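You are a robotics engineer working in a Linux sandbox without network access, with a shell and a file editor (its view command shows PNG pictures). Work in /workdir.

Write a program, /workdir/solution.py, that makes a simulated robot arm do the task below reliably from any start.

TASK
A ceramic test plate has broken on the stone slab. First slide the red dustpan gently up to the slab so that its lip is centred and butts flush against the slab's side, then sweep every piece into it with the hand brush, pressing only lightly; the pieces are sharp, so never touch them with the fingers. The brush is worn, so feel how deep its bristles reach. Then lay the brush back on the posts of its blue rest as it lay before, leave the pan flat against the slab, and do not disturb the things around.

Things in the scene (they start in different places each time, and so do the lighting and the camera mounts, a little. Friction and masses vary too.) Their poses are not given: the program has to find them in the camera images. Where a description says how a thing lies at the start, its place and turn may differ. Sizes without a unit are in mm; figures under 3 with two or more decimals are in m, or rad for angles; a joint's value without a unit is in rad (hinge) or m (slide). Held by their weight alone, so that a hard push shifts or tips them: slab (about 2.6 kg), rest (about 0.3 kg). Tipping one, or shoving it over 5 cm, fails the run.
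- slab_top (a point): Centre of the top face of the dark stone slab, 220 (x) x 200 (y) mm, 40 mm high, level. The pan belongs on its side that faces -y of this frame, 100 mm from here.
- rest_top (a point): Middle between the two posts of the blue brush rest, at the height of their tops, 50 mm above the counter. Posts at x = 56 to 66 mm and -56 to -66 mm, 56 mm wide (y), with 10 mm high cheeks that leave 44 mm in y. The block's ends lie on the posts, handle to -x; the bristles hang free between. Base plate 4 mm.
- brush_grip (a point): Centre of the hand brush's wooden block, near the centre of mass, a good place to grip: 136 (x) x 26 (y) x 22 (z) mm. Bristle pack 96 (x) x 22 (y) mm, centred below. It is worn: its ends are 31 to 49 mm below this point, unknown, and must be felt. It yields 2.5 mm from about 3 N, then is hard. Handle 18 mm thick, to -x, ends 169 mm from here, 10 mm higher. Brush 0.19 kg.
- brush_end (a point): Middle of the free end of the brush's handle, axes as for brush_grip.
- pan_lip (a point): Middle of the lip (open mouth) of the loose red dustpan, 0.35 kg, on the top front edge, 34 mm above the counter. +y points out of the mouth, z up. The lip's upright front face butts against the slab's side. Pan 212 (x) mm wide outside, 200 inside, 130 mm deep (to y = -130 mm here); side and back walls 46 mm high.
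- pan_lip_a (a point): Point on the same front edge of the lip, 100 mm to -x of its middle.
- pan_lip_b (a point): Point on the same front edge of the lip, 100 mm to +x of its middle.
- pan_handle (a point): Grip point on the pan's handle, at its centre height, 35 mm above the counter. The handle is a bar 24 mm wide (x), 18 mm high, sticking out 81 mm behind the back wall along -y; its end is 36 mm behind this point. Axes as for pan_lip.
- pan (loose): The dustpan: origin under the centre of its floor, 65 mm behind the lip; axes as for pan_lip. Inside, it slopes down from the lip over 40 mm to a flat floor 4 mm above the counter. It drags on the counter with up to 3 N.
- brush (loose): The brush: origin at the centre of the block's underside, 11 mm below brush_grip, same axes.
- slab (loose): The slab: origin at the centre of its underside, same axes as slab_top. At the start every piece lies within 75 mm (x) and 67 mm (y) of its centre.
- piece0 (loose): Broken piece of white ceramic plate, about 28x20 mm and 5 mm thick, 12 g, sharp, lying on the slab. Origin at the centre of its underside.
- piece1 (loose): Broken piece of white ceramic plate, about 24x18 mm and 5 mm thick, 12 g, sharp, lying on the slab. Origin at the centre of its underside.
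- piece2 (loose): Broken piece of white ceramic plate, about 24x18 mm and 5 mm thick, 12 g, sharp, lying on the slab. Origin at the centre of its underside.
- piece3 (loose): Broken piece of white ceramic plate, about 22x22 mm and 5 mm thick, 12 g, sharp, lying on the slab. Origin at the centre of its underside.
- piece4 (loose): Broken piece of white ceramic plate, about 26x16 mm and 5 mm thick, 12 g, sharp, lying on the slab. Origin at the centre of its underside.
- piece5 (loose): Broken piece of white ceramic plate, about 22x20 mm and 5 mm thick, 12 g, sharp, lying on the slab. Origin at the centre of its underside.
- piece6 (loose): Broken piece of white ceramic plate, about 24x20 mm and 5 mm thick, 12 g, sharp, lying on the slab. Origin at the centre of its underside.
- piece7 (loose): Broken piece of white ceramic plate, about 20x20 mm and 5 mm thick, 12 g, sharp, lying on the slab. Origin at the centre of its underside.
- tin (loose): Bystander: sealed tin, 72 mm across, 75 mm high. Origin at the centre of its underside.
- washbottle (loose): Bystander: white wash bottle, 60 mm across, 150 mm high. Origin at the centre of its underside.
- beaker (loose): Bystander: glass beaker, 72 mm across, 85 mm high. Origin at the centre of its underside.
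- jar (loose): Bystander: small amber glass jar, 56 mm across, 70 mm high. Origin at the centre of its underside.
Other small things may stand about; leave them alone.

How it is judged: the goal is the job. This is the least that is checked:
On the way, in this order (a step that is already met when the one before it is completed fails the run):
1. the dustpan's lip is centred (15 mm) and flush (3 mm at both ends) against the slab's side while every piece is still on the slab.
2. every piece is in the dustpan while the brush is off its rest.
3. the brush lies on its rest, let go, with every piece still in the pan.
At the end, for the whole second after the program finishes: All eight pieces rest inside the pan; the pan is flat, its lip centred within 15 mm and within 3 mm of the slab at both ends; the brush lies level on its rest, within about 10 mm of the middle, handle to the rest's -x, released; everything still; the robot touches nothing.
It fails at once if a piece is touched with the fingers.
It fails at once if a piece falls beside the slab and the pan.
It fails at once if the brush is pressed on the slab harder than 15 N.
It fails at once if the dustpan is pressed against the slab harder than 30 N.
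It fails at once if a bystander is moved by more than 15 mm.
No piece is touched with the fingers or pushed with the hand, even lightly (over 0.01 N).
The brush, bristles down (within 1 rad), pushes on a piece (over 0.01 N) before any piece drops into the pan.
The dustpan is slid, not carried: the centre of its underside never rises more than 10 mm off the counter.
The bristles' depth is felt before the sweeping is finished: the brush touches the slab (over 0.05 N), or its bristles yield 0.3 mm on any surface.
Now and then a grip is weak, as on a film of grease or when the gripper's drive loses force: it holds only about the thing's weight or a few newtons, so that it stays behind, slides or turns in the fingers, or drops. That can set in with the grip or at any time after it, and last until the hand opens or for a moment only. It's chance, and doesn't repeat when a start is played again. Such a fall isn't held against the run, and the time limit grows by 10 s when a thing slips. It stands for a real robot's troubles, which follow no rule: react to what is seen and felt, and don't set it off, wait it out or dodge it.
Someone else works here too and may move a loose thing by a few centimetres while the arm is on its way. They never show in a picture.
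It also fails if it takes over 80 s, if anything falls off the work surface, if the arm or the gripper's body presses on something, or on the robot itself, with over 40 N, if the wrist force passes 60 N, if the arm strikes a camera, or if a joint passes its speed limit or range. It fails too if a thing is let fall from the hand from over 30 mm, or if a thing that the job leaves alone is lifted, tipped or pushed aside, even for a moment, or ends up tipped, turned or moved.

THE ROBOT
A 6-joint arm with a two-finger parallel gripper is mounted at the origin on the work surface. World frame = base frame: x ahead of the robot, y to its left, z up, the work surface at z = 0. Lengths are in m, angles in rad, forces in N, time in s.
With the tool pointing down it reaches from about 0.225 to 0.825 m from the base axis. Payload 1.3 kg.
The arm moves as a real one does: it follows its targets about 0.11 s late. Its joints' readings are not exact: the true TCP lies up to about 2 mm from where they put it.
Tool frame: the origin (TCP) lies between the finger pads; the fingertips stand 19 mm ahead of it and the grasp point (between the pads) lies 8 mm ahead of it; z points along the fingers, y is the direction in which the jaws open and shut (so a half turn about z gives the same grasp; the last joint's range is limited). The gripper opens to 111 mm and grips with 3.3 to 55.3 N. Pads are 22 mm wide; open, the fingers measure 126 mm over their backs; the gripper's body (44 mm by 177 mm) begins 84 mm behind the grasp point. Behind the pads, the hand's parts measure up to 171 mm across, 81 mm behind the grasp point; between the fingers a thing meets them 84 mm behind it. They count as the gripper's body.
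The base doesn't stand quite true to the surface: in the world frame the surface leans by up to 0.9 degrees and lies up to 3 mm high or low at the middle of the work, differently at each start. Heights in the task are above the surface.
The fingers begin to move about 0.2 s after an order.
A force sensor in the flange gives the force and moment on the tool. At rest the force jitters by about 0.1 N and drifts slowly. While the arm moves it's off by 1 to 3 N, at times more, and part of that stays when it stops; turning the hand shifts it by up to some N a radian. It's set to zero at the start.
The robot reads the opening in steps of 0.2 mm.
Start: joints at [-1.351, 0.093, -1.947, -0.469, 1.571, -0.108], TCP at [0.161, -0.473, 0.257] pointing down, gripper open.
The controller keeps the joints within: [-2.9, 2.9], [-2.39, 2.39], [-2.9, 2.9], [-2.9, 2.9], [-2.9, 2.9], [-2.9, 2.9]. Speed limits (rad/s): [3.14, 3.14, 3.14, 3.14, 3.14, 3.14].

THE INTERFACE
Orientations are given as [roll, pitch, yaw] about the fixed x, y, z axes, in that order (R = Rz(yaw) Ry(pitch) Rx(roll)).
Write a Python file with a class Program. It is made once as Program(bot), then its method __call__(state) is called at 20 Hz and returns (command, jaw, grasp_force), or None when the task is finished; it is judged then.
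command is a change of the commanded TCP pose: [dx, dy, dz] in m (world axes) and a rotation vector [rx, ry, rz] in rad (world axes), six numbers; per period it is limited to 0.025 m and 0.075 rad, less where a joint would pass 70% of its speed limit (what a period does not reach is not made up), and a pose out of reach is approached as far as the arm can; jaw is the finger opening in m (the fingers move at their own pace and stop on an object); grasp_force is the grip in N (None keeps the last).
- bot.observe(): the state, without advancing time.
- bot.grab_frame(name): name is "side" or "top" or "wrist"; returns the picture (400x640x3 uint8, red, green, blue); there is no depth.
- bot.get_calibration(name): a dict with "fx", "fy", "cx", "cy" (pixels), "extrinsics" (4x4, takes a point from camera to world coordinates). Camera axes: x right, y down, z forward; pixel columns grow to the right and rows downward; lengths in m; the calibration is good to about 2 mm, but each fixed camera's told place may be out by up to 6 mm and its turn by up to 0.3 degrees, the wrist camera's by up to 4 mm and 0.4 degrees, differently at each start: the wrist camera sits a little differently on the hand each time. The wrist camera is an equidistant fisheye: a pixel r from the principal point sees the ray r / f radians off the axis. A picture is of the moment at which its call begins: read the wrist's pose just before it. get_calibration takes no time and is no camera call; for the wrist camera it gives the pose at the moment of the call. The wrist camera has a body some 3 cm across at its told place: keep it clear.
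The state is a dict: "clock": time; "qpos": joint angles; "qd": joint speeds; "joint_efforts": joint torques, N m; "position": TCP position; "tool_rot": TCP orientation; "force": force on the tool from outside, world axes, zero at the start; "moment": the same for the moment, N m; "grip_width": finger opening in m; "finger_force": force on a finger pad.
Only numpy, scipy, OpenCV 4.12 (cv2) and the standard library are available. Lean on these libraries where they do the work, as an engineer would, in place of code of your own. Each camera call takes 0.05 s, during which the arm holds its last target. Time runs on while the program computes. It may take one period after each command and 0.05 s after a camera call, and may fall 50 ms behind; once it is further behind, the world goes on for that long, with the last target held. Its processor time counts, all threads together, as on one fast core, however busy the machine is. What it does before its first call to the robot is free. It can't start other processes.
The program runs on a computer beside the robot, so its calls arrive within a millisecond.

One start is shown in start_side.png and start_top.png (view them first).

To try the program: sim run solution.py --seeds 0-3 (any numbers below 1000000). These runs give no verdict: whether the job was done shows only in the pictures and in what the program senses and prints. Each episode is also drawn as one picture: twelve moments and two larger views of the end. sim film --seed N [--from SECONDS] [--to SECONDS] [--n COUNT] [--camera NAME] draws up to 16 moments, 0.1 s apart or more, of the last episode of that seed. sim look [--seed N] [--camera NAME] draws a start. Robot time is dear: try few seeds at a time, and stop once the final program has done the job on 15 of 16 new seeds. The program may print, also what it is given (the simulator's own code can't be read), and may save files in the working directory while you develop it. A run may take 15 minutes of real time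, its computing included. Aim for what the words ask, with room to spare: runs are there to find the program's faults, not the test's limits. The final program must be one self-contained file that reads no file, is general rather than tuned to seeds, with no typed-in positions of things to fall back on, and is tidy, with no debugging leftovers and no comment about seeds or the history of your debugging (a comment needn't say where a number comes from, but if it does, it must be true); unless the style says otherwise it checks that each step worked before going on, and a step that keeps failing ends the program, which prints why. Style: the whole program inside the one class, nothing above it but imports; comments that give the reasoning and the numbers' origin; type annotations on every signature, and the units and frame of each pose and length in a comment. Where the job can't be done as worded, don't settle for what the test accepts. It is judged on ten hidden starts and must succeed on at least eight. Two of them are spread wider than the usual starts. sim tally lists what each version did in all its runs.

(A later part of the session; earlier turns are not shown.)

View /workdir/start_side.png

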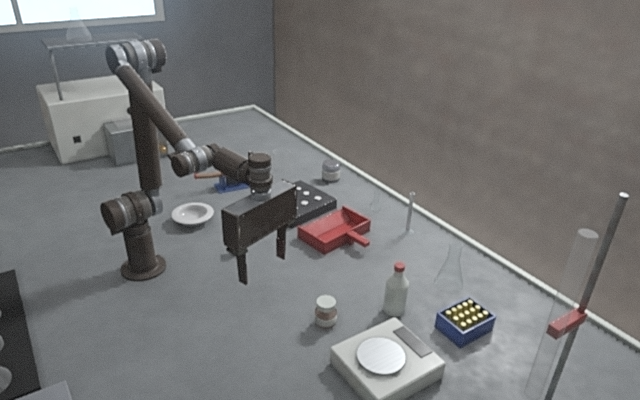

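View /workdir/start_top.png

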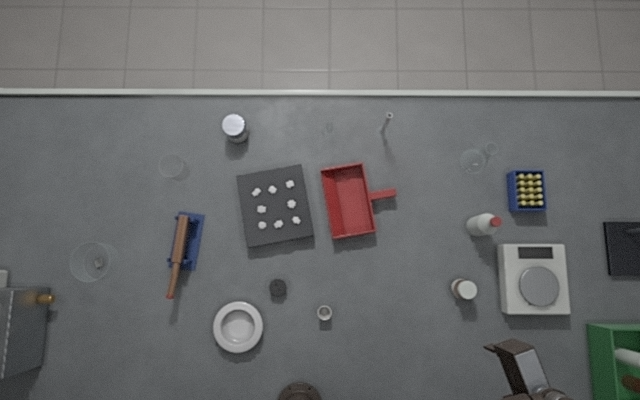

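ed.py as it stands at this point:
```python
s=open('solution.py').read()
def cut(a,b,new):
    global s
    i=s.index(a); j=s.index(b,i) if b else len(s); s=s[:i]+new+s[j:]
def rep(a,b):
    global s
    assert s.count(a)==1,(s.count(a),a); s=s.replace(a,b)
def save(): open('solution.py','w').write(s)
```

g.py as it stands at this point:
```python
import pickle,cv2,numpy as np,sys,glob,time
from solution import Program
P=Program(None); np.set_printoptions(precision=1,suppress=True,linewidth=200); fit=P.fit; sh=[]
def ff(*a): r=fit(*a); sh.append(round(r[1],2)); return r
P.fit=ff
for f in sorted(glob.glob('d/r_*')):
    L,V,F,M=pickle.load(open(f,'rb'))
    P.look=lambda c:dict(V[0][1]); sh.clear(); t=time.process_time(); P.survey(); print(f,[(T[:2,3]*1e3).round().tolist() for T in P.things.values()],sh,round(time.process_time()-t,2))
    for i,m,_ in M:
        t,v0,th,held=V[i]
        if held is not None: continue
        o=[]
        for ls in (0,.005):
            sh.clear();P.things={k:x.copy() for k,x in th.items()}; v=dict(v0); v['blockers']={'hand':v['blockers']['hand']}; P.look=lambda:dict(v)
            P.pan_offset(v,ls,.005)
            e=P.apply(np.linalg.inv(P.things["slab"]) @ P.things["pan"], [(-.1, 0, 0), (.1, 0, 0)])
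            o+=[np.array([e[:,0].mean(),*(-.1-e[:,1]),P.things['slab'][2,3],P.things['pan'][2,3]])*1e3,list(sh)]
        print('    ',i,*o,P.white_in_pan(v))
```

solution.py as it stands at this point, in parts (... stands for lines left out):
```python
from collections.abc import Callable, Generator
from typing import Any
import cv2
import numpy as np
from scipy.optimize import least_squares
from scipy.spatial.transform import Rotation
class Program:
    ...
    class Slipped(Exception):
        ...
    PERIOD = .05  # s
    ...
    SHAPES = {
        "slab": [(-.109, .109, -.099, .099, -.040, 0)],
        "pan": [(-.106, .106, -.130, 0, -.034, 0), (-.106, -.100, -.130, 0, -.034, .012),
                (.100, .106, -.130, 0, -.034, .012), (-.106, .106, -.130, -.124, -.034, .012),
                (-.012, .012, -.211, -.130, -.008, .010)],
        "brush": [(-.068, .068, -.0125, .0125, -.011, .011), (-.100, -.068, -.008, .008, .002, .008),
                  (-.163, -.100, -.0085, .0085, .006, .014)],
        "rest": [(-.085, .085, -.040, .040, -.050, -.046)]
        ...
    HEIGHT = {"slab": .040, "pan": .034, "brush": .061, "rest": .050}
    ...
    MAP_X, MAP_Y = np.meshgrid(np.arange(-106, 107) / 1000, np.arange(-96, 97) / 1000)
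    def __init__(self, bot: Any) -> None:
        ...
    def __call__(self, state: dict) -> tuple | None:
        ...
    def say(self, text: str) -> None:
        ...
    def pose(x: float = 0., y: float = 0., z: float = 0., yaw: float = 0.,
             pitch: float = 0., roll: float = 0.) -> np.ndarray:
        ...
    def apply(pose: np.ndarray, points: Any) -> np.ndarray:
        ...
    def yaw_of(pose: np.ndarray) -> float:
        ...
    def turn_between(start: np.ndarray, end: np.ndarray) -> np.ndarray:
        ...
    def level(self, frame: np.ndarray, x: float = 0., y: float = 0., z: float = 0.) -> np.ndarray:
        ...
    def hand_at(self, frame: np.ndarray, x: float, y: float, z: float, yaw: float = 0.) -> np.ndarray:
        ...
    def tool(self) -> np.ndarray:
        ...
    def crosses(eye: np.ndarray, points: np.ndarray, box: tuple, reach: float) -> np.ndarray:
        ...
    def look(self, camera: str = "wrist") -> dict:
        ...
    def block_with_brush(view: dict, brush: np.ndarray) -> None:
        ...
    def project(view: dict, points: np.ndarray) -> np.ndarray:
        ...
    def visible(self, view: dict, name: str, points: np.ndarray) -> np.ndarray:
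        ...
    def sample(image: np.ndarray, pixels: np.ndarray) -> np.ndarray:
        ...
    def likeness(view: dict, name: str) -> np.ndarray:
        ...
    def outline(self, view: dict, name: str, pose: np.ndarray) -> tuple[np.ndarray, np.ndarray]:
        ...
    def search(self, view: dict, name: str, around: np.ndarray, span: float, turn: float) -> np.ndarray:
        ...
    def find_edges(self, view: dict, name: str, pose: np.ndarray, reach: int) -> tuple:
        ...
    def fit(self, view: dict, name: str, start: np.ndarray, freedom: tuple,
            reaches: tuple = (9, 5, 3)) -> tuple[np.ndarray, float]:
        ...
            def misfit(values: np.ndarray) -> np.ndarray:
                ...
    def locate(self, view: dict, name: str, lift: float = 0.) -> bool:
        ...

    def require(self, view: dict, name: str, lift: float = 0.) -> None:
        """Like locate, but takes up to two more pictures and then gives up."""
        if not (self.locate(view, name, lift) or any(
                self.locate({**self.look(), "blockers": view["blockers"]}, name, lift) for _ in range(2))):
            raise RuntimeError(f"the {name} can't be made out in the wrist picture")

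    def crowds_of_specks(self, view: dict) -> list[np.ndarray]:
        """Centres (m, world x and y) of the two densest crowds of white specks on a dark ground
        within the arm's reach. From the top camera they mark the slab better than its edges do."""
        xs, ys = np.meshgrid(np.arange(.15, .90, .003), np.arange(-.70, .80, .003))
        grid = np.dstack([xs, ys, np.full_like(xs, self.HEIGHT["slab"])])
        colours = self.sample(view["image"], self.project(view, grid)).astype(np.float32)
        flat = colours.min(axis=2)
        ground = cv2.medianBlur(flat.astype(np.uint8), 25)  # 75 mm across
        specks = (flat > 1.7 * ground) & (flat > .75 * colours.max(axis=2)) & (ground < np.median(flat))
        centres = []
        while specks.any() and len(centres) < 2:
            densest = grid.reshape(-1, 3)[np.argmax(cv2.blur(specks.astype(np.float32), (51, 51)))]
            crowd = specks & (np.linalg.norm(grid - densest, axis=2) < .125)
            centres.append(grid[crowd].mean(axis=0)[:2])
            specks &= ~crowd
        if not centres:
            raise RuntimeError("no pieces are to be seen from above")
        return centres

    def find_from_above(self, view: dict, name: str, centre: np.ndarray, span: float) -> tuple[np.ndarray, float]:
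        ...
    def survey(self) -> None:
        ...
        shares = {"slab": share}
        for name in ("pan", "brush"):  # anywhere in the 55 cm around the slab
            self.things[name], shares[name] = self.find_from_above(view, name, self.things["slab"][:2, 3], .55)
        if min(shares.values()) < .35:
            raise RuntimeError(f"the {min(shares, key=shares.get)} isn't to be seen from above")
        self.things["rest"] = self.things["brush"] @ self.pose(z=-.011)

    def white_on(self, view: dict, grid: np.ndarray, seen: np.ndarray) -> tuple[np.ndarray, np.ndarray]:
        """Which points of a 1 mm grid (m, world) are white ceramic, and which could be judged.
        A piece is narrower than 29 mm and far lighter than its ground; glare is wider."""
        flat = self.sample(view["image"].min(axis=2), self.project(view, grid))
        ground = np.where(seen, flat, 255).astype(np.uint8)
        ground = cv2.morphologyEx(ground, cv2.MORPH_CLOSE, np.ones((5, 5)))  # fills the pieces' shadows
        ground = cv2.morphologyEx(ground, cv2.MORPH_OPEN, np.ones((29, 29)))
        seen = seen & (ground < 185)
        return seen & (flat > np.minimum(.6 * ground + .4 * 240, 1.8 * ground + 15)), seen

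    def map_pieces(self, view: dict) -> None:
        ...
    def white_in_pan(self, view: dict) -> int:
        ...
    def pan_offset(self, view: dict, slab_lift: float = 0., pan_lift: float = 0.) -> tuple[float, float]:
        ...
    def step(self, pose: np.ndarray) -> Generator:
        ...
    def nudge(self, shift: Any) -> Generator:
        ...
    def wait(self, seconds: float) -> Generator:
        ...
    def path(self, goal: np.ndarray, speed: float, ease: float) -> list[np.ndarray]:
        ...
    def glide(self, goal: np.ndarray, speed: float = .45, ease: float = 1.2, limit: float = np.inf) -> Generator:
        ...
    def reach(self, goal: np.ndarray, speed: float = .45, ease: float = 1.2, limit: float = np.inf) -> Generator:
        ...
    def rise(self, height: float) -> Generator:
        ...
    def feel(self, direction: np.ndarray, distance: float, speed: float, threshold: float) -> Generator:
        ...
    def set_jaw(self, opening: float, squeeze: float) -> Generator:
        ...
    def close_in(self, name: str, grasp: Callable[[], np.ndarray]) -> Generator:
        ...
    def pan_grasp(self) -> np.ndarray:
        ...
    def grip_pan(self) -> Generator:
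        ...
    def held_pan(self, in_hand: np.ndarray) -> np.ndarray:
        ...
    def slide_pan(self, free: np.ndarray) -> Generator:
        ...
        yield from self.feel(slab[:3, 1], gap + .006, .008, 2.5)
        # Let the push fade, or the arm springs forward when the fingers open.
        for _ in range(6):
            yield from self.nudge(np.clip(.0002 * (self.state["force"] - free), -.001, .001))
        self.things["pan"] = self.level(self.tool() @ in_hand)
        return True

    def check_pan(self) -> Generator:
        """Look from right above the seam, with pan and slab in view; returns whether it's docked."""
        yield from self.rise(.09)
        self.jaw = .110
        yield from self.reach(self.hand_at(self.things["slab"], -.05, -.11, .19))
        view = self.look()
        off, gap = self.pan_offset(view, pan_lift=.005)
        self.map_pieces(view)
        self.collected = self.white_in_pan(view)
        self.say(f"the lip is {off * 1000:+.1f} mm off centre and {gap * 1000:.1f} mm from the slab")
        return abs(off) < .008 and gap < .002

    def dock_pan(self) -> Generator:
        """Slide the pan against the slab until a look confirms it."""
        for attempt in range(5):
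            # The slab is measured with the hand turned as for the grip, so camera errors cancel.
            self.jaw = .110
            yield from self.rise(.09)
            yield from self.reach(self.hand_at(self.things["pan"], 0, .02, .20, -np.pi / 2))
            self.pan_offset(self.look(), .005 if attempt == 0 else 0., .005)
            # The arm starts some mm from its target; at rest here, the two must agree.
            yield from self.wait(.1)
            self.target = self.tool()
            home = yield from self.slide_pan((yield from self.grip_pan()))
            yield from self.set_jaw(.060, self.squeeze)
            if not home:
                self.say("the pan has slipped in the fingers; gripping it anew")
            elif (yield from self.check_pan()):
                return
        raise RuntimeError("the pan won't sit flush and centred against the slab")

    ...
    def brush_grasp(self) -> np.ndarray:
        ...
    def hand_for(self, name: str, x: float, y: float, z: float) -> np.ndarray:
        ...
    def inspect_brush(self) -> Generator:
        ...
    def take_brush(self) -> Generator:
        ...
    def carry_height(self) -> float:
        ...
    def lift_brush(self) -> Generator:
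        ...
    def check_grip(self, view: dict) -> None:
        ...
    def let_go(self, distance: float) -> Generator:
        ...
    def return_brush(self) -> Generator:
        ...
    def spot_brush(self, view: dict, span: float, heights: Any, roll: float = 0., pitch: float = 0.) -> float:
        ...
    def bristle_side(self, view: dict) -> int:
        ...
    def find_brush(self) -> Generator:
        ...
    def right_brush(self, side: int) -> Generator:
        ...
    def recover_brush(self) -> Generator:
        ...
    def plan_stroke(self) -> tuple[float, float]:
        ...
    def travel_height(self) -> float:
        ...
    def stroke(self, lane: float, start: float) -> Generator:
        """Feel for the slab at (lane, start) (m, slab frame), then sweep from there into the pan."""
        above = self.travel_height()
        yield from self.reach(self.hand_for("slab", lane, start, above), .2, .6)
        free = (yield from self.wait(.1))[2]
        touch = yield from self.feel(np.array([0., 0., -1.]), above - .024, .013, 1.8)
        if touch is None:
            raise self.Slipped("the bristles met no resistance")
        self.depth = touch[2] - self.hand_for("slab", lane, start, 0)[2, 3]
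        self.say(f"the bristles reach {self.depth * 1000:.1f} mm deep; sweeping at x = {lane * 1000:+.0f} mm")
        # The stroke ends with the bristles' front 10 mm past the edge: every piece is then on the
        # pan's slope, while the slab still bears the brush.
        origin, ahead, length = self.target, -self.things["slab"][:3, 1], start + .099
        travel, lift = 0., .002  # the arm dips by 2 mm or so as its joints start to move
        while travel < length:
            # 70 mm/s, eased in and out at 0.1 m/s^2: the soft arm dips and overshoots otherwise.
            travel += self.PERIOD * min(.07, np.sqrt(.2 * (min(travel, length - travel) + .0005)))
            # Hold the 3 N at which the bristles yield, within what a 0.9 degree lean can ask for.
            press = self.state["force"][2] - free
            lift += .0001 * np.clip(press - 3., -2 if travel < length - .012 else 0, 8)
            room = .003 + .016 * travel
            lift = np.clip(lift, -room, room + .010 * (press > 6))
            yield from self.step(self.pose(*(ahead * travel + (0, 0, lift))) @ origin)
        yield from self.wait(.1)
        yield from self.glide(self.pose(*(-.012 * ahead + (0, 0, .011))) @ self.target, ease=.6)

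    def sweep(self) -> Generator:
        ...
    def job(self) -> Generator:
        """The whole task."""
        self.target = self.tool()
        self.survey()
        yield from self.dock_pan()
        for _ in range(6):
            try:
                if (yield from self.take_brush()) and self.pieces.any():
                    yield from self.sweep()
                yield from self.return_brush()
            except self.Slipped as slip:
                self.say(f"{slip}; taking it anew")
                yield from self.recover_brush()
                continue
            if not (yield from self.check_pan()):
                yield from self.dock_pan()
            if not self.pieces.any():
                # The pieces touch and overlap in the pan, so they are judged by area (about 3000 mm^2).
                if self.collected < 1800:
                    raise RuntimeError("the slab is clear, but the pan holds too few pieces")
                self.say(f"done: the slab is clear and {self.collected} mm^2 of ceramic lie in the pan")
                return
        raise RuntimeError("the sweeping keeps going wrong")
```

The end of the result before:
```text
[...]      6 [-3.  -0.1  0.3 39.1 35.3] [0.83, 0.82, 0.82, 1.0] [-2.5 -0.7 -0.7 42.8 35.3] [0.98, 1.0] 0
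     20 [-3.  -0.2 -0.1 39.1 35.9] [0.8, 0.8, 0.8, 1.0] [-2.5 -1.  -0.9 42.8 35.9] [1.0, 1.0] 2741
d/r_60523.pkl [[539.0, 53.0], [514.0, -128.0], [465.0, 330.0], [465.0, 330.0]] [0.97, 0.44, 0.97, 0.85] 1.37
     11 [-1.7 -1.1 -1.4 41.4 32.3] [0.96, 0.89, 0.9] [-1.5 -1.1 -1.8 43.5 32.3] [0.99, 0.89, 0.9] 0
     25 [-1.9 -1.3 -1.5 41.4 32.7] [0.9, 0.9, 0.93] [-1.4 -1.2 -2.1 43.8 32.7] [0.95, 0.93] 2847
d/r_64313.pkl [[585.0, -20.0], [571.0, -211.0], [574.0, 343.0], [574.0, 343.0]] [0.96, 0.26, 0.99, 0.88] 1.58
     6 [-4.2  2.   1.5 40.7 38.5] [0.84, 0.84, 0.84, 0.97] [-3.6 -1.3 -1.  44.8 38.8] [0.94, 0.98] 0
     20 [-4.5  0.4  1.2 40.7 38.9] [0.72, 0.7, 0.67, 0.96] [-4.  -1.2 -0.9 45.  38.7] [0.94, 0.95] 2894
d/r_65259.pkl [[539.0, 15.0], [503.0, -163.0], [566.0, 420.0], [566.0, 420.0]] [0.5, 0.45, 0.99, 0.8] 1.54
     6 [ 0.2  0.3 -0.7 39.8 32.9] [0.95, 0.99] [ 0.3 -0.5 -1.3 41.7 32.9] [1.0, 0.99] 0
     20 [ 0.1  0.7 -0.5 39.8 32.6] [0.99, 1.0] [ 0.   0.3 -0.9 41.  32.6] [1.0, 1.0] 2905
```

```bash
cd /workdir; python3 - <<'E'
from ed import *
rep('''    def check_pan(self) -> Generator:
        """Look from right above the seam, with pan and slab in view; returns whether it's docked."""''','''    def check_pan(self, tolerance: float, slab_lift: float = 0.) -> Generator:
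        """Look from right above the seam, with pan and slab in view. Returns whether the lip is
        centred and its gaps read less than `tolerance` (m); they read up to 1 mm too small."""''')
rep("self.pan_offset(view, pan_lift=.005)","self.pan_offset(view, slab_lift, .005)")
rep("gap < .002","gap < tolerance")
rep("elif (yield from self.check_pan()):","elif (yield from self.check_pan(.0015 if attempt == 0 else .002, .005)):")
rep("if not (yield from self.check_pan()):","if not (yield from self.check_pan(.002)):")
rep("above - .024, .013","above - .021, .013")
save()
E
for s in $(seq 30 45); do sim look --seed $s --camera top; done | sed 's/picture: //' > looks.txt
cat > g.py <<'E'
import pickle,cv2,numpy as np,sys,glob,time
from solution import Program
P=Program(None); ims=[]
views=[pickle.load(open(f,'rb'))[1][0][1] for f in sorted(glob.glob('d/r_*'))]
views+=[{**views[0],'image':cv2.imread(f.strip())[...,::-1].copy()} for f in open('looks.txt')]
for view in views:
    xs, ys = np.meshgrid(np.arange(.15, .90, .003), np.arange(-.70, .80, .003)); grid = np.dstack([xs, ys, np.full_like(xs,.04)])
    colours = P.sample(view["image"], P.project(view, grid)).astype(np.float32); flat = colours.min(axis=2); ground = cv2.medianBlur(flat.astype(np.uint8), 25)
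    specks = (flat > 1.7 * ground) & (flat > .75 * colours.max(axis=2)) & (ground < np.median(flat)); o=[]
    for c in P.crowds_of_specks(view):
        m=specks&(np.linalg.norm(grid[...,:2]-c,axis=2)<.125); o.append((int(m.sum()),round(float(np.median(ground[m])/np.median(flat)),2)))
    P.look=lambda c:dict(view); sh=[]; fit=Program.fit
    def ff(*a): r=fit(P,*a); sh.append(round(r[1],2)); return r
    P.fit=ff; P.survey(); print(o,sh,[round(P.yaw_of(T),2) for T in P.things.values()][:3])
    im=view['image'][...,::-1].copy()
    for n in ('slab','pan','brush'):
        for u in P.project(view,P.apply(P.things[n],P.outline(view,n,P.things[n])[0])): cv2.circle(im,(int(u[0]+.5),int(u[1]+.5)),0,(0,255,0),-1)
    ims.append(im[100:340,100:500])
cv2.imwrite('m.png',np.vstack([np.hstack(ims[i:i+4]) for i in range(0,24,4)]))
E
python3 g.py
```

View /workdir/m.png

```text
[(398, 0.6), (156, 0.51)] [0.75, 0.27, 0.98, 0.94] [-0.12, -0.33, 0.02]
[(379, 0.63), (104, 0.48)] [0.92, 0.36, 0.98, 0.79] [0.15, 0.26, -0.1]
[(403, 0.58), (102, 0.54)] [0.93, 0.42, 1.0, 0.86] [-0.19, -0.38, 0.04]
[(366, 0.61), (20, 0.63)] [0.74, 0.34, 0.99, 0.83] [-0.05, 0.01, 0.01]
[(336, 0.65), (47, 0.5)] [0.93, 0.5, 0.98, 0.73] [-0.1, -0.34, 0.1]
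[(309, 0.73), (128, 0.59)] [0.97, 0.44, 0.97, 0.85] [-0.17, -0.26, 0.16]
[(396, 0.61), (83, 0.58)] [0.96, 0.26, 0.99, 0.88] [-0.06, 0.11, 0.12]
[(369, 0.62), (34, 0.55)] [0.5, 0.45, 0.99, 0.8] [-0.21, 0.03, 0.0]
[(342, 0.68), (96, 0.63)] [0.72, 0.29, 0.98, 0.92] [0.09, -0.12, 0.11]
[(407, 0.57), (97, 0.55)] [0.94, 0.41, 0.98, 0.9] [-0.02, -0.19, 0.12]
[(394, 0.61), (23, 0.47)] [0.97, 0.54, 0.99, 0.88] [-0.04, 0.05, 0.07]
[(393, 0.65), (79, 0.84)] [0.86, 0.22, 0.98, 0.88] [-0.12, -0.09, -0.12]
[(330, 0.67), (94, 0.58)] [0.79, 0.22, 0.98, 0.87] [0.06, 0.24, 0.1]
[(349, 0.61), (51, 0.75)] [0.95, 0.42, 0.99, 0.92] [0.19, 0.41, -0.09]
[(356, 0.73), (87, 0.61)] [0.88, 0.28, 0.97, 0.91] [-0.05, 0.13, -0.02]
[(376, 0.61), (37, 0.69)] [0.97, 0.41, 0.97, 0.92] [0.1, -0.1, 0.06]
[(359, 0.66), (70, 0.55)] [0.91, 0.26, 0.98, 0.8] [0.04, 0.03, -0.13]
[(340, 0.67), (86, 0.49)] [0.77, 0.42, 0.98, 0.71] [-0.07, -0.2, 0.08]
[(350, 0.61), (44, 0.73)] [0.88, 0.39, 0.99, 0.62] [-0.16, -0.24, -0.1]
[(351, 0.63), (27, 0.62)] [0.92, 0.56, 0.98, 0.97] [0.15, 0.19, 0.16]
[(325, 0.67), (96, 0.56)] [0.89, 0.4, 0.98, 0.96] [0.06, 0.2, 0.11]
[(386, 0.67), (18, 0.66)] [0.88, 0.28, 0.92, 0.81] [0.13, 0.02, 0.09]
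[(358, 0.6), (7, 0.48)] [0.93, 0.39, 0.99, 0.77] [0.22, 0.14, -0.02]
[(387, 0.62), (35, 0.63)] [0.9, 0.49, 0.96, 0.89] [0.12, 0.18, 0.12]
```

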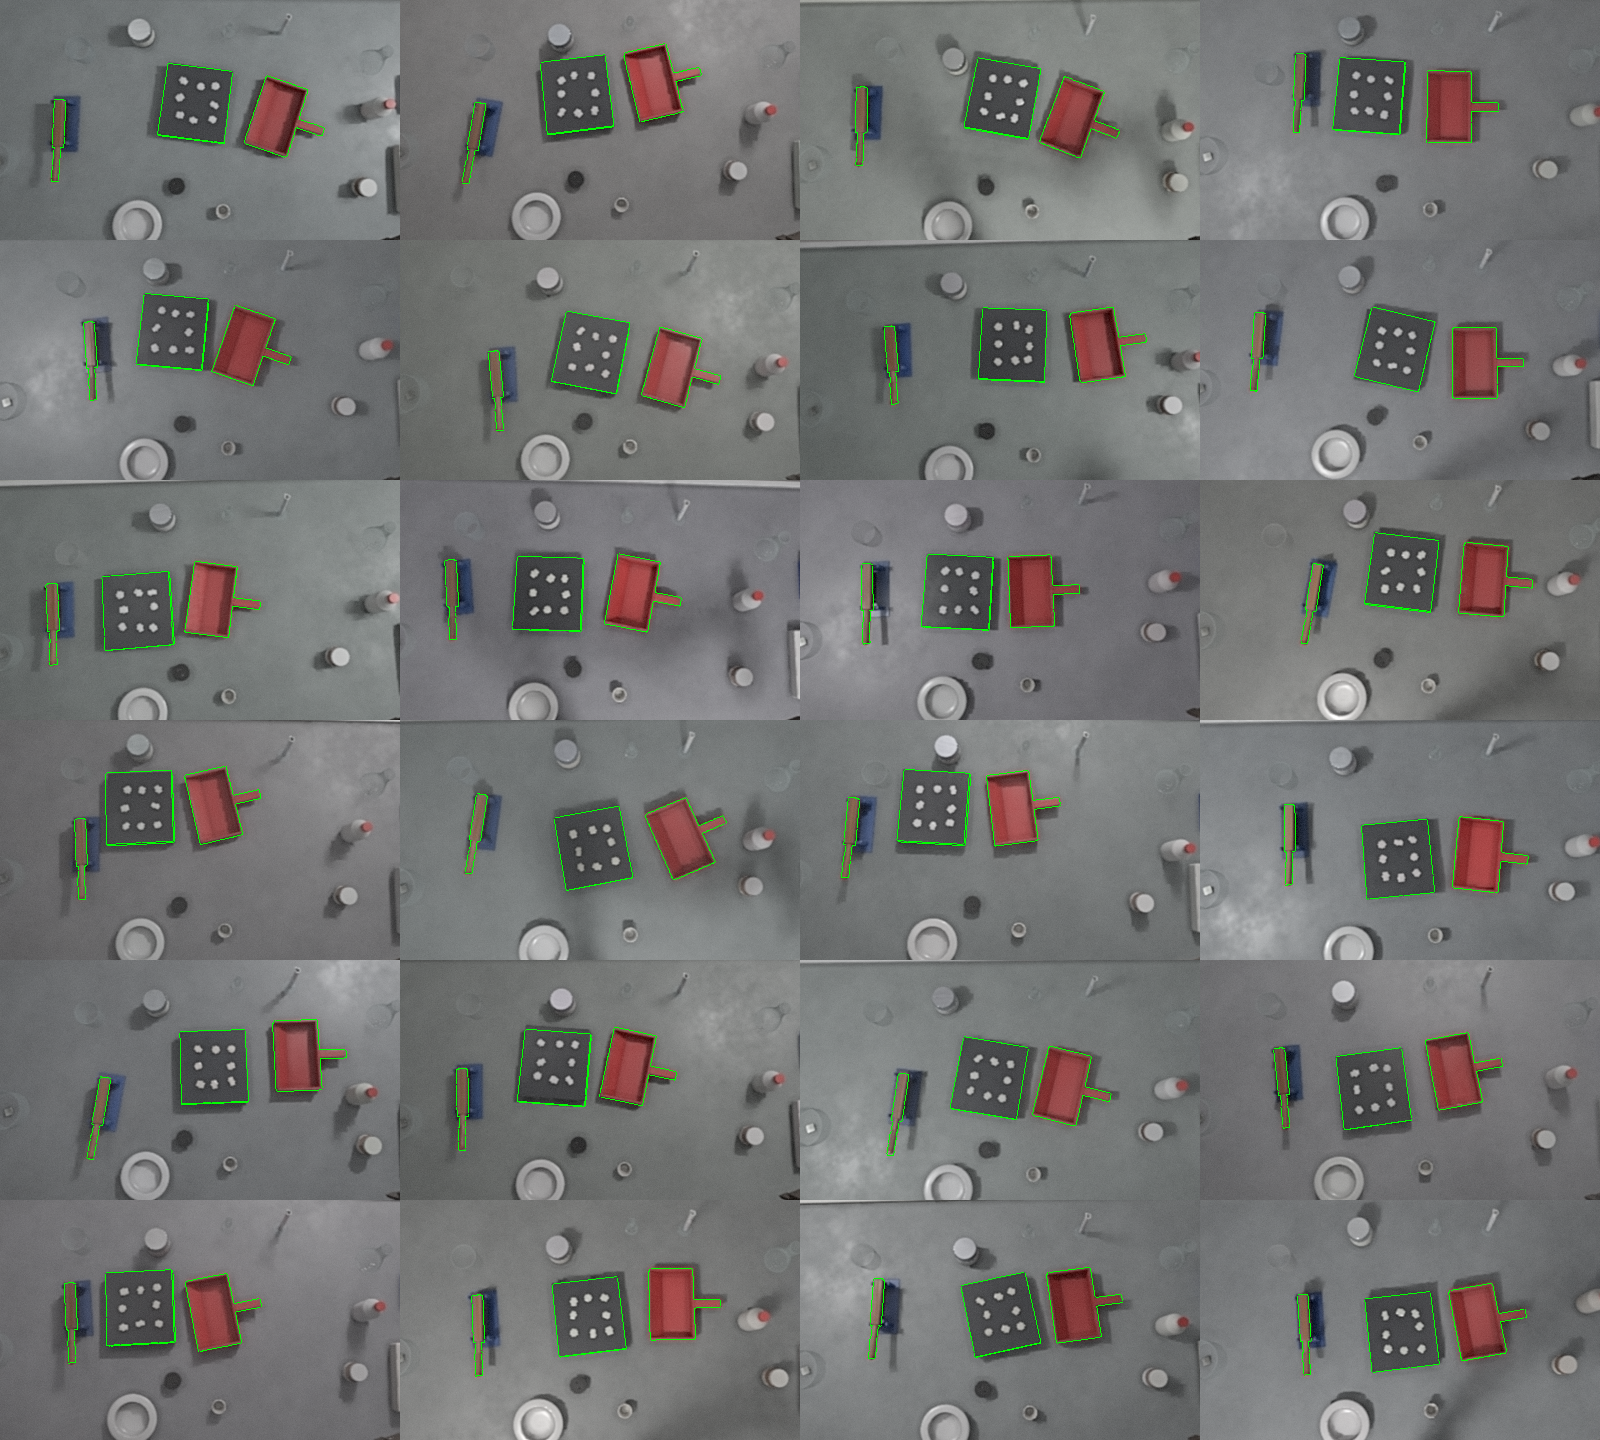

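```bash
cd /workdir; python3 - <<'E'
from ed import *
cut('    def crowds_of_specks','    def white_on','''    def crowd_of_specks(self, view: dict) -> np.ndarray:
        """Centre (m, world x and y) of the densest crowd of white specks on a dark ground within
        the arm's reach. From the top camera, the pieces mark the slab better than its edges do."""
        xs, ys = np.meshgrid(np.arange(.15, .90, .003), np.arange(-.70, .80, .003))
        grid = np.dstack([xs, ys, np.full_like(xs, self.HEIGHT["slab"])])
        colours = self.sample(view["image"], self.project(view, grid))
        flat = colours.min(axis=2)
        ground = cv2.medianBlur(flat, 25)  # over 75 mm, of which the pieces cover less than half
        specks = (flat > 1.7 * ground) & (flat > .75 * colours.max(axis=2)) & (ground < np.median(flat))
        densest = grid.reshape(-1, 3)[np.argmax(cv2.blur(specks.astype(np.float32), (51, 51)))]
        crowd = specks & (np.linalg.norm(grid - densest, axis=2) < .125)
        if not crowd.any():
            raise RuntimeError("no pieces are to be seen from above")
        return grid[crowd].mean(axis=0)[:2]

    def survey(self) -> None:
        """Rough poses of everything from the top camera, while the arm is still out of its way."""
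        view = self.look("top")
        centre = self.crowd_of_specks(view)
        for name, span in (("slab", .027), ("pan", .40), ("brush", .55)):  # m around the pieces
            pose = self.search(view, name, self.pose(*centre, self.HEIGHT[name]), span, .7)
            pose = self.search(view, name, pose, .018, .1)  # again, with the perspective of that place
            self.things[name], share = self.fit(view, name, pose, (.01, .01, 0, .1, 0, 0))
            if share < .25:
                raise RuntimeError(f"the {name} isn't to be seen from above")
        self.things["rest"] = self.things["brush"] @ self.pose(z=-.011)

''')
save()
E
cat -n solution.py | sed -n '1,60p;255,800p'; awk 'length>110' solution.py | wc -l
```

```text
     1	from collections.abc import Callable, Generator
     2	from typing import Any
     3	
     4	import cv2
     5	import numpy as np
     6	from scipy.optimize import least_squares
     7	from scipy.spatial.transform import Rotation
     8	
     9	
    10	class Program:
    11	    """Docks the dustpan at the slab, sweeps the pieces into it and lays the brush back.
    12	
    13	    Poses are 4x4 matrices, in the world frame unless said otherwise. Lengths are in m, angles in
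    14	    rad, forces in N. A thing's frame has the task's axes, with its origin at slab_top, pan_lip,
    15	    brush_grip or rest_top. The steps are generators that yield one command per period.
    16	    """
    17	
    18	    class Slipped(Exception):
    19	        """The brush isn't where it should be: in the fingers as gripped, or where it was left."""
    20	
    21	    PERIOD = .05  # s
    22	    # Shapes as boxes (x0, x1, y0, y1, z0, z1), m, in each thing's frame, from the task's sizes.
    23	    # Measured in wrist pictures: the slab's 1 mm bevel, the brush's neck, the rest's base plate.
    24	    SHAPES = {
    25	        "slab": [(-.109, .109, -.099, .099, -.040, 0)],
    26	        "pan": [(-.106, .106, -.130, 0, -.034, 0), (-.106, -.100, -.130, 0, -.034, .012),
    27	                (.100, .106, -.130, 0, -.034, .012), (-.106, .106, -.130, -.124, -.034, .012),
    28	                (-.012, .012, -.211, -.130, -.008, .010)],
    29	        "brush": [(-.068, .068, -.0125, .0125, -.011, .011), (-.100, -.068, -.008, .008, .002, .008),
    30	                  (-.163, -.100, -.0085, .0085, .006, .014)],
    31	        "rest": [(-.085, .085, -.040, .040, -.050, -.046)]
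    32	        + [(x, x + .010, *rest) for x in (-.066, .056) for rest in (
    33	            (-.028, .028, -.046, 0), (-.028, -.022, -.046, .010), (.022, .028, -.046, .010))],
    34	    }
    35	    # Height of each origin above the counter, m (the brush's while it lies on its rest).
    36	    HEIGHT = {"slab": .040, "pan": .034, "brush": .061, "rest": .050}
    37	    # The map of the pieces has 1 mm cells over the slab's top: their x and y, m, slab frame.
    38	    MAP_X, MAP_Y = np.meshgrid(np.arange(-106, 107) / 1000, np.arange(-96, 97) / 1000)
    39	
    40	    def __init__(self, bot: Any) -> None:
    41	        self.bot = bot
    42	        self.state: dict = {}
    43	        self.target = np.eye(4)  # commanded TCP pose
    44	        self.jaw, self.squeeze = .110, 20.  # commanded opening, m, and grip, N
    45	        self.things: dict[str, np.ndarray] = {}  # latest pose of each thing
    46	        self.held: np.ndarray | None = None  # the brush's pose in the tool frame while it's gripped
    47	        self.first_fit: np.ndarray | None = None  # how the camera first made out that pose
    48	        self.depth: float | None = None  # felt height of brush_grip over the bristles' ends, m
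    49	        # Until a picture shows otherwise, pieces may be anywhere the task allows.
    50	        self.pieces = (np.abs(self.MAP_X) < .075) & (np.abs(self.MAP_Y) < .067)
    51	        self.collected = 0  # area of ceramic last seen in the pan, mm^2
    52	        self.steps = self.job()
    53	
    54	    def __call__(self, state: dict) -> tuple | None:
    55	        self.state = state
    56	        try:
    57	            return next(self.steps, None)
    58	        except RuntimeError as trouble:
    59	            self.say(f"giving up: {trouble}")
    60	            return None
   255	        across = pixels[:, None] + offsets[:, None] * normals[:, None]
   256	        profile = self.sample(self.likeness(view, name), across)
   257	        drop, offsets = profile[:, :-4] - profile[:, 4:], offsets[2:-2]
   258	        # The clipped likeness finds an edge, but only the plain colours place it without bias.
   259	        colour = self.sample(view["image"], across).astype(float)
   260	        if name == "slab":
   261	            drop, contrast = np.abs(drop), np.sum((colour[:, 1:-3] - colour[:, 3:-1]) ** 2, axis=2)
   262	        else:
   263	            tint = colour @ {"pan": (1, -.5, -.5), "brush": (1, 0, -1), "rest": (-1, 0, 1)}[name]
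   264	            contrast = np.maximum(tint[:, :-4] - tint[:, 4:], 0)
   265	        peak = 4 + np.argmax((drop * (1 - .5 * (offsets / reach) ** 2))[:, 4:-4], axis=1)
   266	        window = peak[:, None] + np.arange(-4, 5)
   267	        weight = np.take_along_axis(contrast, window, axis=1) ** 2 + 1e-9
   268	        edges = pixels + normals * np.average(offsets[window], axis=1, weights=weight)[:, None]
   269	        return points, normals, edges, drop[np.arange(len(peak)), peak] > .22
   270	
   271	    def fit(self, view: dict, name: str, start: np.ndarray, freedom: tuple,
   272	            reaches: tuple = (9, 5, 3)) -> tuple[np.ndarray, float]:
   273	        """Refine a pose until the outline lies on the picture's edges, sought within each of
   274	        `reaches` (pixels) in turn. `freedom` is how far x, y, z (m), yaw, pitch and roll (rad) may
   275	        plausibly be off, in the thing's frame; 0 fixes one. Also returns the share of the visible
   276	        outline that then lies on an edge."""
   277	        scale = np.diag(freedom)[np.array(freedom) > 0]
   278	        change, share = np.zeros(len(scale)), 0.
   279	        for reach in reaches:
   280	            points, normals, edges, clear = self.find_edges(view, name, start @ self.pose(*change @ scale), reach)
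   281	            if not clear.any():
   282	                return start, 0.
   283	
   284	            def misfit(values: np.ndarray) -> np.ndarray:
   285	                off = self.project(view, self.apply(start @ self.pose(*values @ scale), points)) - edges
   286	                return np.r_[np.sum(off * normals, axis=1)[clear], values]
   287	
   288	            result = least_squares(misfit, change, loss="soft_l1", f_scale=reach / 8, max_nfev=6)
   289	            change, share = result.x, np.sum(np.abs(result.fun[:clear.sum()]) < 1.5) / len(points)
   290	        return start @ self.pose(*change @ scale), float(share)
   291	
   292	    def locate(self, view: dict, name: str, lift: float = 0.) -> bool:
   293	        """Update a thing's pose from a wrist picture, if it's found; its height may change by
   294	        about `lift` (m). The nearest edges are tried first, as a shadow's or a neighbour's may be
   295	        stronger. Someone may have moved the thing, so the last resort is to search 7 cm around."""
   296	        freedom, last = (.01, .01, lift, .1, 0, 0), self.things[name]
   297	        fits = [self.fit(view, name, last, freedom, (4, 3, 3))]
   298	        if fits[0][1] < .93:
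   299	            fits.append(self.fit(view, name, last, freedom))
   300	        if max(share for _, share in fits) < .85:
   301	            fits.append(self.fit(view, name, self.search(view, name, last, .07, .35), freedom, (5, 4, 3)))
   302	        pose, share = max(fits, key=lambda found: found[1])
   303	        if share > .55:
   304	            self.things[name] = pose
   305	        return share > .55
   306	
   307	    def require(self, view: dict, name: str, lift: float = 0.) -> None:
   308	        """Like locate, but takes up to two more pictures and then gives up."""
   309	        if not (self.locate(view, name, lift) or any(
   310	                self.locate({**self.look(), "blockers": view["blockers"]}, name, lift) for _ in range(2))):
   311	            raise RuntimeError(f"the {name} can't be made out in the wrist picture")
   312	
   313	    def crowd_of_specks(self, view: dict) -> np.ndarray:
   314	        """Centre (m, world x and y) of the densest crowd of white specks on a dark ground within
   315	        the arm's reach. From the top camera, the pieces mark the slab better than its edges do."""
   316	        xs, ys = np.meshgrid(np.arange(.15, .90, .003), np.arange(-.70, .80, .003))
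   317	        grid = np.dstack([xs, ys, np.full_like(xs, self.HEIGHT["slab"])])
   318	        colours = self.sample(view["image"], self.project(view, grid))
   319	        flat = colours.min(axis=2)
   320	        ground = cv2.medianBlur(flat, 25)  # over 75 mm, of which the pieces cover less than half
   321	        specks = (flat > 1.7 * ground) & (flat > .75 * colours.max(axis=2)) & (ground < np.median(flat))
   322	        densest = grid.reshape(-1, 3)[np.argmax(cv2.blur(specks.astype(np.float32), (51, 51)))]
   323	        crowd = specks & (np.linalg.norm(grid - densest, axis=2) < .125)
   324	        if not crowd.any():
   325	            raise RuntimeError("no pieces are to be seen from above")
   326	        return grid[crowd].mean(axis=0)[:2]
   327	
   328	    def survey(self) -> None:
   329	        """Rough poses of everything from the top camera, while the arm is still out of its way."""
   330	        view = self.look("top")
   331	        centre = self.crowd_of_specks(view)
   332	        for name, span in (("slab", .027), ("pan", .40), ("brush", .55)):  # m around the pieces
   333	            pose = self.search(view, name, self.pose(*centre, self.HEIGHT[name]), span, .7)
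   334	            pose = self.search(view, name, pose, .018, .1)  # again, with the perspective of that place
   335	            self.things[name], share = self.fit(view, name, pose, (.01, .01, 0, .1, 0, 0))
   336	            if share < .25:
   337	                raise RuntimeError(f"the {name} isn't to be seen from above")
   338	        self.things["rest"] = self.things["brush"] @ self.pose(z=-.011)
   339	
   340	    def white_on(self, view: dict, grid: np.ndarray, seen: np.ndarray) -> tuple[np.ndarray, np.ndarray]:
   341	        """Which points of a 1 mm grid (m, world) are white ceramic, and which could be judged.
   342	        A piece is narrower than 29 mm and far lighter than its ground; glare is wider."""
   343	        flat = self.sample(view["image"].min(axis=2), self.project(view, grid))
   344	        ground = np.where(seen, flat, 255).astype(np.uint8)
   345	        ground = cv2.morphologyEx(ground, cv2.MORPH_CLOSE, np.ones((5, 5)))  # fills the pieces' shadows
   346	        ground = cv2.morphologyEx(ground, cv2.MORPH_OPEN, np.ones((29, 29)))
   347	        seen = seen & (ground < 185)
   348	        return seen & (flat > np.minimum(.6 * ground + .4 * 240, 1.8 * ground + 15)), seen
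   349	
   350	    def map_pieces(self, view: dict) -> None:
   351	        """Renew the map of the pieces wherever this picture shows the slab's top."""
   352	        grid = self.apply(self.things["slab"], np.dstack([self.MAP_X, self.MAP_Y, 0 * self.MAP_X + .003]))
   353	        white, seen = self.white_on(view, grid, self.visible(view, "slab", grid))
   354	        pieces = np.where(seen, white, self.pieces).astype(np.uint8)
   355	        self.pieces = cv2.morphologyEx(pieces, cv2.MORPH_OPEN, np.ones((7, 7))) > 0
   356	
   357	    def white_in_pan(self, view: dict) -> int:
   358	        """Area (mm^2) of ceramic seen on the pan's floor and slope."""
   359	        xs, ys = np.meshgrid(np.arange(-.097, .097, .001), np.arange(-.121, -.003, .001))
   360	        floor = np.maximum(-.030, .75 * ys) + .003  # the slope falls 30 mm in 40; pan frame
   361	        grid = self.apply(self.things["pan"], np.dstack([xs, ys, floor]))
   362	        colours = self.sample(view["image"], self.project(view, grid))
   363	        # Even in the shade, ceramic is told from the red pan by its want of colour.
   364	        return int(np.sum((colours.min(axis=2) > .8 * colours.max(axis=2)) & self.visible(view, "pan", grid)))
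   365	
   366	    def pan_offset(self, view: dict, slab_lift: float = 0., pan_lift: float = 0.) -> tuple[float, float]:
   367	        """Find slab and pan in one picture, so that the camera's own errors cancel (the lifts, m,
   368	        as for locate). Returns how far the lip is off centre and the wider of the gaps at its
   369	        ends (m, slab frame)."""
   370	        # The pan hides or shades the foot of the slab's side once it is near; the slab hides the lip.
   371	        view["blockers"]["pan"] = self.things["pan"], [(-.115, .115, -.130, .015, -.035, .002)]
   372	        self.require(view, "slab", slab_lift)
   373	        view["blockers"]["slab"] = self.things["slab"], self.SHAPES["slab"]
   374	        self.require(view, "pan", pan_lift)
   375	        ends = self.apply(np.linalg.inv(self.things["slab"]) @ self.things["pan"], [(-.1, 0, 0), (.1, 0, 0)])
   376	        return float(ends[:, 0].mean()), float(-.1 - ends[:, 1].min())
   377	
   378	    # ------------------------------------------------------------------ moving
   379	
   380	    def step(self, pose: np.ndarray) -> Generator:
   381	        """One period with this TCP pose as the target."""
   382	        command = np.r_[pose[:3, 3] - self.target[:3, 3], self.turn_between(self.target, pose)]
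   383	        self.target = pose
   384	        yield command, self.jaw, self.squeeze
   385	        if self.held is not None and abs(self.state["grip_width"] - .026) > .004:
   386	            raise self.Slipped("the fingers have lost the 26 mm block")
   387	
   388	    def nudge(self, shift: Any) -> Generator:
   389	        """One period with the target shifted (m, world)."""
   390	        yield from self.step(self.pose(*shift) @ self.target)
   391	
   392	    def wait(self, seconds: float) -> Generator:
   393	        """Hold the target; returns the mean force (N, world) of the last three periods."""
   394	        forces = []
   395	        for _ in range(round(seconds / self.PERIOD)):
   396	            yield from self.step(self.target)
   397	            forces.append(self.state["force"])
   398	        return np.mean(forces[-3:], axis=0)
   399	
   400	    def path(self, goal: np.ndarray, speed: float, ease: float) -> list[np.ndarray]:
   401	        """TCP poses, one a period, on the straight line from the target to the goal, with at most
   402	        this speed (m/s), this acceleration (m/s^2) and 1.4 rad/s."""
   403	        start = self.target
   404	        shift, turn = goal[:3, 3] - start[:3, 3], self.turn_between(start, goal)
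   405	        length = np.linalg.norm(shift)
   406	        # A minimum-jerk move peaks at 1.875 length / time and at 5.77 length / time^2.
   407	        seconds = max(1.875 * length / speed, 1.875 * np.linalg.norm(turn) / 1.4, np.sqrt(5.77 * length / ease))
   408	        poses = []
   409	        for u in np.linspace(0, 1, int(seconds / self.PERIOD) + 2)[1:]:
   410	            u = u ** 3 * (10 - 15 * u + 6 * u * u)
   411	            poses.append(self.pose(*(start[:3, 3] + u * shift)))
   412	            poses[-1][:3, :3] = Rotation.from_rotvec(u * turn).as_matrix() @ start[:3, :3]
   413	        return poses
   414	
   415	    def glide(self, goal: np.ndarray, speed: float = .45, ease: float = 1.2, limit: float = np.inf) -> Generator:
   416	        """Move the TCP to the goal. Stops and returns False if the force changes by `limit` (N)."""
< truncated lines 223-387 >
...."""
   582	        yield from self.reach(self.hand_at(self.things["brush"], -.03, 0, .09))
   583	        view = self.look()
   584	        near_rest = np.linalg.norm((self.things["brush"] - self.things["rest"])[:2, 3]) < .02
   585	        if not self.locate(view, "brush", .005 * near_rest):
   586	            raise self.Slipped("the brush isn't where it was")
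   587	        if near_rest:
   588	            self.block_with_brush(view, self.things["brush"])
   589	            self.locate(view, "rest", .004)
   590	        return np.linalg.inv(self.things["rest"]) @ self.things["brush"]
   591	
   592	    def take_brush(self) -> Generator:
   593	        """Grip the brush where it stands and lift it. Returns whether it stood level: only then
   594	        are its bristles known to be level in the hand."""
   595	        for _ in range(4):
   596	            self.jaw = .070
   597	            place = yield from self.inspect_brush()
   598	            level = abs(place[2, 0]) < .05
   599	            if level and np.hypot(*place[:2, 3]) < .012:  # on its rest, which gives the better height
   600	                self.things["brush"][2, 3] = self.things["rest"][2, 3] + .011
   601	            elif self.things["brush"][2, 3] < self.things["rest"][2, 3] + .004:
   602	                self.jaw = .046  # down on the counter there is little room between slab and rest
   603	            if (yield from self.close_in("brush", self.brush_grasp)):
   604	                yield from self.set_jaw(0., 45.)
   605	                view = self.look()
   606	                if abs(self.state["grip_width"] - .026) < .003 and self.locate(view, "brush"):
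   607	                    self.held = self.pose(*(np.linalg.inv(view["tool"]) @ self.things["brush"])[:3, 3], roll=np.pi)
   608	                    self.first_fit, self.depth = None, None
   609	                    self.check_grip(view)
   610	                    yield from self.lift_brush()
   611	                    return level
   612	                yield from self.set_jaw(.060, 45.)
   613	            self.say("the brush isn't between the fingers; aiming again")
   614	            yield from self.rise(self.things["brush"][2, 3] + .06)
   615	        raise RuntimeError("the brush can't be gripped")
   616	
   617	    def carry_height(self) -> float:
   618	        """Height of brush_grip over the slab's top (m) on the way between rest and slab: as low
   619	        as is safe, in case it drops. The bristles must clear the rest's cheeks (60 mm), or the
   620	        tin and beaker (up to 85 mm) if there is room for one of them in between."""
   621	        apart = np.linalg.norm((self.things["rest"] - self.things["slab"])[:2, 3])
   622	        obstacle = .085 if apart > .100 + .072 + .040 else .060
   623	        return obstacle + .005 - self.HEIGHT["slab"] + (self.depth or .049)
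   624	
   625	    def lift_brush(self) -> Generator:
   626	        """Lift the brush to where it can be carried, and check the grip."""
   627	        height = self.hand_for("slab", 0, 0, self.carry_height())[2, 3]
   628	        yield from self.reach(self.pose(z=height - self.target[2, 3]) @ self.target, .2, .5)
   629	        self.check_grip(self.look())
   630	
   631	    def check_grip(self, view: dict) -> None:
   632	        """Raise Slipped unless the picture shows the brush in the fingers as it first did. With
   633	        the background, the fit's height wanders by up to 6 mm and its pitch by 0.05 rad."""
   634	        pose, share = self.fit(view, "brush", view["tool"] @ self.held, (.01, .002, .01, .01, .1, 0))
   635	        pose = np.linalg.inv(view["tool"]) @ pose
   636	        if self.first_fit is None:
   637	            self.first_fit = pose
   638	        slip = np.linalg.inv(self.first_fit) @ pose
   639	        if share < .6 or abs(slip[0, 3]) > .003 or abs(slip[2, 3]) > .010 or abs(slip[0, 2]) > .10:
   640	            raise self.Slipped("the brush has shifted in the fingers")
   641	
   642	    def let_go(self, distance: float) -> Generator:
   643	        """Lower the brush by up to `distance` (m) until it is borne, and open the fingers. They
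   644	        hold it loosely meanwhile, so that it turns level on what it meets."""
   645	        held, self.held = self.held, None
   646	        if self.state["grip_width"] > .012:
   647	            self.squeeze = 5.
   648	            yield from self.feel(np.array([0., 0., -1.]), distance, .014, 2.5)
   649	        self.things["brush"] = self.level(self.tool() @ held)
   650	        yield from self.set_jaw(.055, self.squeeze)
   651	        yield from self.glide(self.pose(z=.035) @ self.target, ease=.6)
   652	
   653	    def return_brush(self) -> Generator:
   654	        """Lay the brush on its rest and let go; raises Slipped unless a look confirms it."""
   655	        yield from self.lift_brush()
   656	        above = self.carry_height() - .010  # the rest's top is 10 mm above the slab's
   657	        for _ in range(3):
   658	            yield from self.reach(self.hand_for("rest", 0, 0, above), .3, .8)
   659	            view = self.look()
   660	            self.check_grip(view)
   661	            self.locate(view, "rest")
   662	            # The bristles have 8 mm of room to each post, and the arm strays sideways if hurried.
   663	            yield from self.glide(self.hand_for("rest", 0, 0, above), ease=.3)
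   664	            yield from self.reach(self.hand_for("rest", 0, 0, .017), .06, .2, 5.)
   665	            self.locate(self.look(), "rest")
   666	            # Bristles caught on a post would hold the block 20 mm or more too high.
   667	            off = (self.tool() - self.hand_for("rest", 0, 0, .011))[:3, 3]
   668	            if np.hypot(*off[:2]) < .006 and off[2] < .016:
   669	                break
   670	            self.say("the brush has missed the middle of its rest; aiming again")
   671	            yield from self.lift_brush()
   672	        else:
   673	            raise RuntimeError("the brush won't go between the posts of its rest")
   674	        yield from self.let_go(.016)
   675	        place = yield from self.inspect_brush()
   676	        self.say(f"the brush lies {place[0, 3] * 1000:+.1f}, {place[1, 3] * 1000:+.1f} mm from the rest's middle")
   677	        if np.hypot(*place[:2, 3]) > .007 or abs(self.yaw_of(place)) > .08 or abs(place[2, 3] - .011) > .009:
   678	            raise self.Slipped("the brush doesn't lie true on its rest")
   679	
   680	    # ------------------------------------------------------------------ after a slip
   681	
   682	    def spot_brush(self, view: dict, span: float, heights: Any, roll: float = 0., pitch: float = 0.) -> float:
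   683	        """Update the brush's pose from a search within `span` (m) of its last place, at these
   684	        heights over the counter (m), this roll, and a pitch of up to about `pitch` (rad). Returns
   685	        the share of the outline that fits."""
   686	        last, floor = self.things["brush"], self.things["slab"][2, 3] - self.HEIGHT["slab"]
   687	        starts = [self.pose(*last[:2, 3], floor + height, self.yaw_of(last), 0, roll) for height in heights]
   688	        freedom = (.01, .003, .01, 0, .1, 0) if roll else (.01, .01, .004, .1, pitch, 0)
   689	        fits = [self.fit(view, "brush", self.search(view, "brush", start, span, .5), freedom) for start in starts]
   690	        self.things["brush"], share = max(fits, key=lambda found: found[1])
   691	        if share < .4:
   692	            raise RuntimeError("the fallen brush can't be made out")
   693	        return share
   694	
   695	    def bristle_side(self, view: dict) -> int:
   696	        """Seen from straight above: +1 or -1 if the bristles stick out to the +y or -y of the
   697	        brush, 0 if they are hidden under it. The dark gaps between the tufts give them away."""
   698	        xs, ys = np.meshgrid(np.arange(-.044, .044, .0005), np.arange(.016, .028, .001))
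   699	        stripes = []
   700	        for side in (1, -1):
   701	            strip = self.apply(self.level(self.things["brush"]), np.dstack([xs, side * ys, 0 * xs + .008]))
   702	            grey = self.sample(view["image"].max(axis=2), self.project(view, strip))
   703	            line = np.log(np.median(grey, axis=0) + 15.).astype(np.float32)[None]
   704	            stripes.append(np.percentile(cv2.morphologyEx(line, cv2.MORPH_BLACKHAT, np.ones((1, 11))), 90))
   705	        return 0 if max(stripes) < .12 else 1 if stripes[0] > stripes[1] else -1
   706	
   707	    def find_brush(self) -> Generator:
   708	        """Find the brush near where it was lost; returns the side it lies on (see bristle_side)."""
   709	        self.jaw = .110
   710	        yield from self.rise(.13)
   711	        for span, heights in ((.14, (.020, .050, .080)), (.03, (.015, .030, .045, .060, .075, .090))):
   712	            above = self.hand_at(self.level(self.things["brush"]), -.065, 0, 0)
   713	            above[2, 3] = .19
   714	            yield from self.reach(above)
   715	            view = self.look()
   716	            share = self.spot_brush(view, span, heights)
   717	        side = self.bristle_side(view) if share < .9 else 0
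   718	        slab = self.things["slab"]
   719	        on_slab = np.all(np.abs((np.linalg.inv(slab) @ self.things["brush"])[:2, 3]) < (.11, .10))
   720	        ground = self.HEIGHT["slab"] * on_slab  # m over the counter
   721	        if side:
   722	            self.spot_brush(view, .03, (ground + .014,), side * np.pi / 2)
   723	        elif share < .85:  # not standing level: caught on something
   724	            self.spot_brush(view, .03, (ground + .04, ground + .065), pitch=.15)
   725	        # Even the shortest bristles hold an upright brush's grip 31 mm up.
   726	        lowest = slab[2, 3] - self.HEIGHT["slab"] + ground + (.011 if side else .031)
   727	        self.things["brush"][2, 3] = max(self.things["brush"][2, 3], lowest)
   728	        self.block_with_brush(view, self.things["brush"])
   729	        self.locate(view, "rest")
   730	        self.map_pieces(view)
   731	        return side
   732	
   733	    def right_brush(self, side: int) -> Generator:
   734	        """Pick a brush that lies on its side up by the round handle, and roll it onto its rest.
   735	        The hand can lean 8 degrees one way at the counter and 52 the other way at the rest before
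   736	        it touches; from the remaining 30 degrees the block drops upright by its own weight."""
   737	        brush = self.things["brush"]
   738	        pieces = self.apply(self.things["slab"], np.c_[self.MAP_X[self.pieces], self.MAP_Y[self.pieces],
   739	                                                       np.zeros(self.pieces.sum())])
   740	        spots = [self.level(brush, x, 0, .010) for x in (-.113, -.130, -.147)]
   741	        spots = [spot for spot in spots if np.all(np.linalg.norm((pieces - spot[:3, 3])[:, :2], axis=1) > .034)]
   742	        if not spots:
   743	            raise RuntimeError("the fallen brush's handle lies among the pieces")
   744	        grasp = spots[0] @ self.pose(roll=side * np.radians(8)) @ self.pose(z=.013, roll=np.pi)
   745	        self.jaw = .036
   746	        yield from self.reach(grasp @ self.pose(z=-.035))
   747	        yield from self.reach(grasp, .05, .3, 6.)
   748	        yield from self.set_jaw(0., 55.)
   749	        if abs(self.state["grip_width"] - .018) < .004:
   750	            to_hand = np.linalg.inv(brush) @ self.tool()
   751	            over, down = (self.things["rest"] @ self.pose(0, -.005 * side, z, roll=side * np.radians(30)) @ to_hand
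   752	                          for z in (.068, .024))
   753	            yield from self.glide(self.pose(z=.125 - brush[2, 3]) @ self.target, .2, .6)
   754	            yield from self.reach(over, .25, .6)
   755	            yield from self.reach(down, .06, .2, 5.)
   756	            yield from self.feel(np.array([0., 0., -1.]), .018, .014, 2.)
   757	            self.things["brush"] = self.things["rest"] @ self.pose(z=.011)
   758	        yield from self.set_jaw(.055, 55.)
   759	        yield from self.glide(self.pose(z=.02) @ self.target @ self.pose(z=-.05), ease=.8)
   760	
   761	    def recover_brush(self) -> Generator:
   762	        """Set down what the hand still holds, and leave the brush found and standing upright."""
   763	        if self.held is not None:
   764	            held, self.held = self.held, None
   765	            yield from self.wait(.25)  # empty fingers need this long to shut
   766	            self.held = held
   767	            # No lower than brush_grip 22 mm over the slab: the fingertips stay above the pieces.
   768	            yield from self.let_go(self.target[2, 3] - self.hand_for("slab", 0, 0, .022)[2, 3])
   769	        for _ in range(3):
   770	            side = yield from self.find_brush()
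   771	            if not side:
   772	                return
   773	            self.say("the brush lies on its side; righting it")
   774	            yield from self.right_brush(side)
   775	        raise RuntimeError("the fallen brush can't be righted")
   776	
   777	    # ------------------------------------------------------------------ sweeping
   778	
   779	    def plan_stroke(self) -> tuple[float, float]:
   780	        """The next stroke's lane x and starting y for brush_grip (m, slab frame)."""
   781	        _, _, stats, _ = cv2.connectedComponentsWithStats(self.pieces.astype(np.uint8))
   782	        left, right = self.MAP_X[0, stats[1:, 0]], self.MAP_X[0, stats[1:, 0] + stats[1:, 2] - 1]
   783	        back = self.MAP_Y[stats[1:, 1] + stats[1:, 3] - 1, 0]
   784	        # The bristles (48 mm each way) must pass the pan's walls (100 mm) with 5 mm to spare.
   785	        pan = (np.linalg.inv(self.things["slab"]) @ self.things["pan"])[0, 3]
   786	        lanes = pan + np.arange(-.047, .0475, .001)[:, None]
   787	        cover = np.minimum(left - (lanes - .048), lanes + .048 - right)
   788	        clear = np.maximum(left - (lanes + .048), lanes - .048 - right)
   789	        # A piece counts in full when it is 16 mm inside the bristles' ends. One that is only
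   790	        # clipped gets nudged sideways, which is the worse the nearer it is to the slab's edge.
   791	        gain = np.clip(.6 + cover / .040, 0, 1) * (cover > -.006)
   792	        risk = ((cover < .002) & (clear < .003)) * (.3 + np.abs(left + right) / .060)
   793	        best = np.argmax((gain - risk).sum(axis=1) - np.abs(lanes[:, 0]))
   794	        # Come down with the bristles' front (11 mm) 8 mm behind the rearmost piece.
   795	        return float(lanes[best, 0]), float(min(back.max() + .019, .104))
   796	
   797	    def travel_height(self) -> float:
   798	        """Height of brush_grip over the slab (m) between strokes, with the bristles just clear."""
   799	        return self.depth + .010 if self.depth else .049 + .008
   800	
10
```

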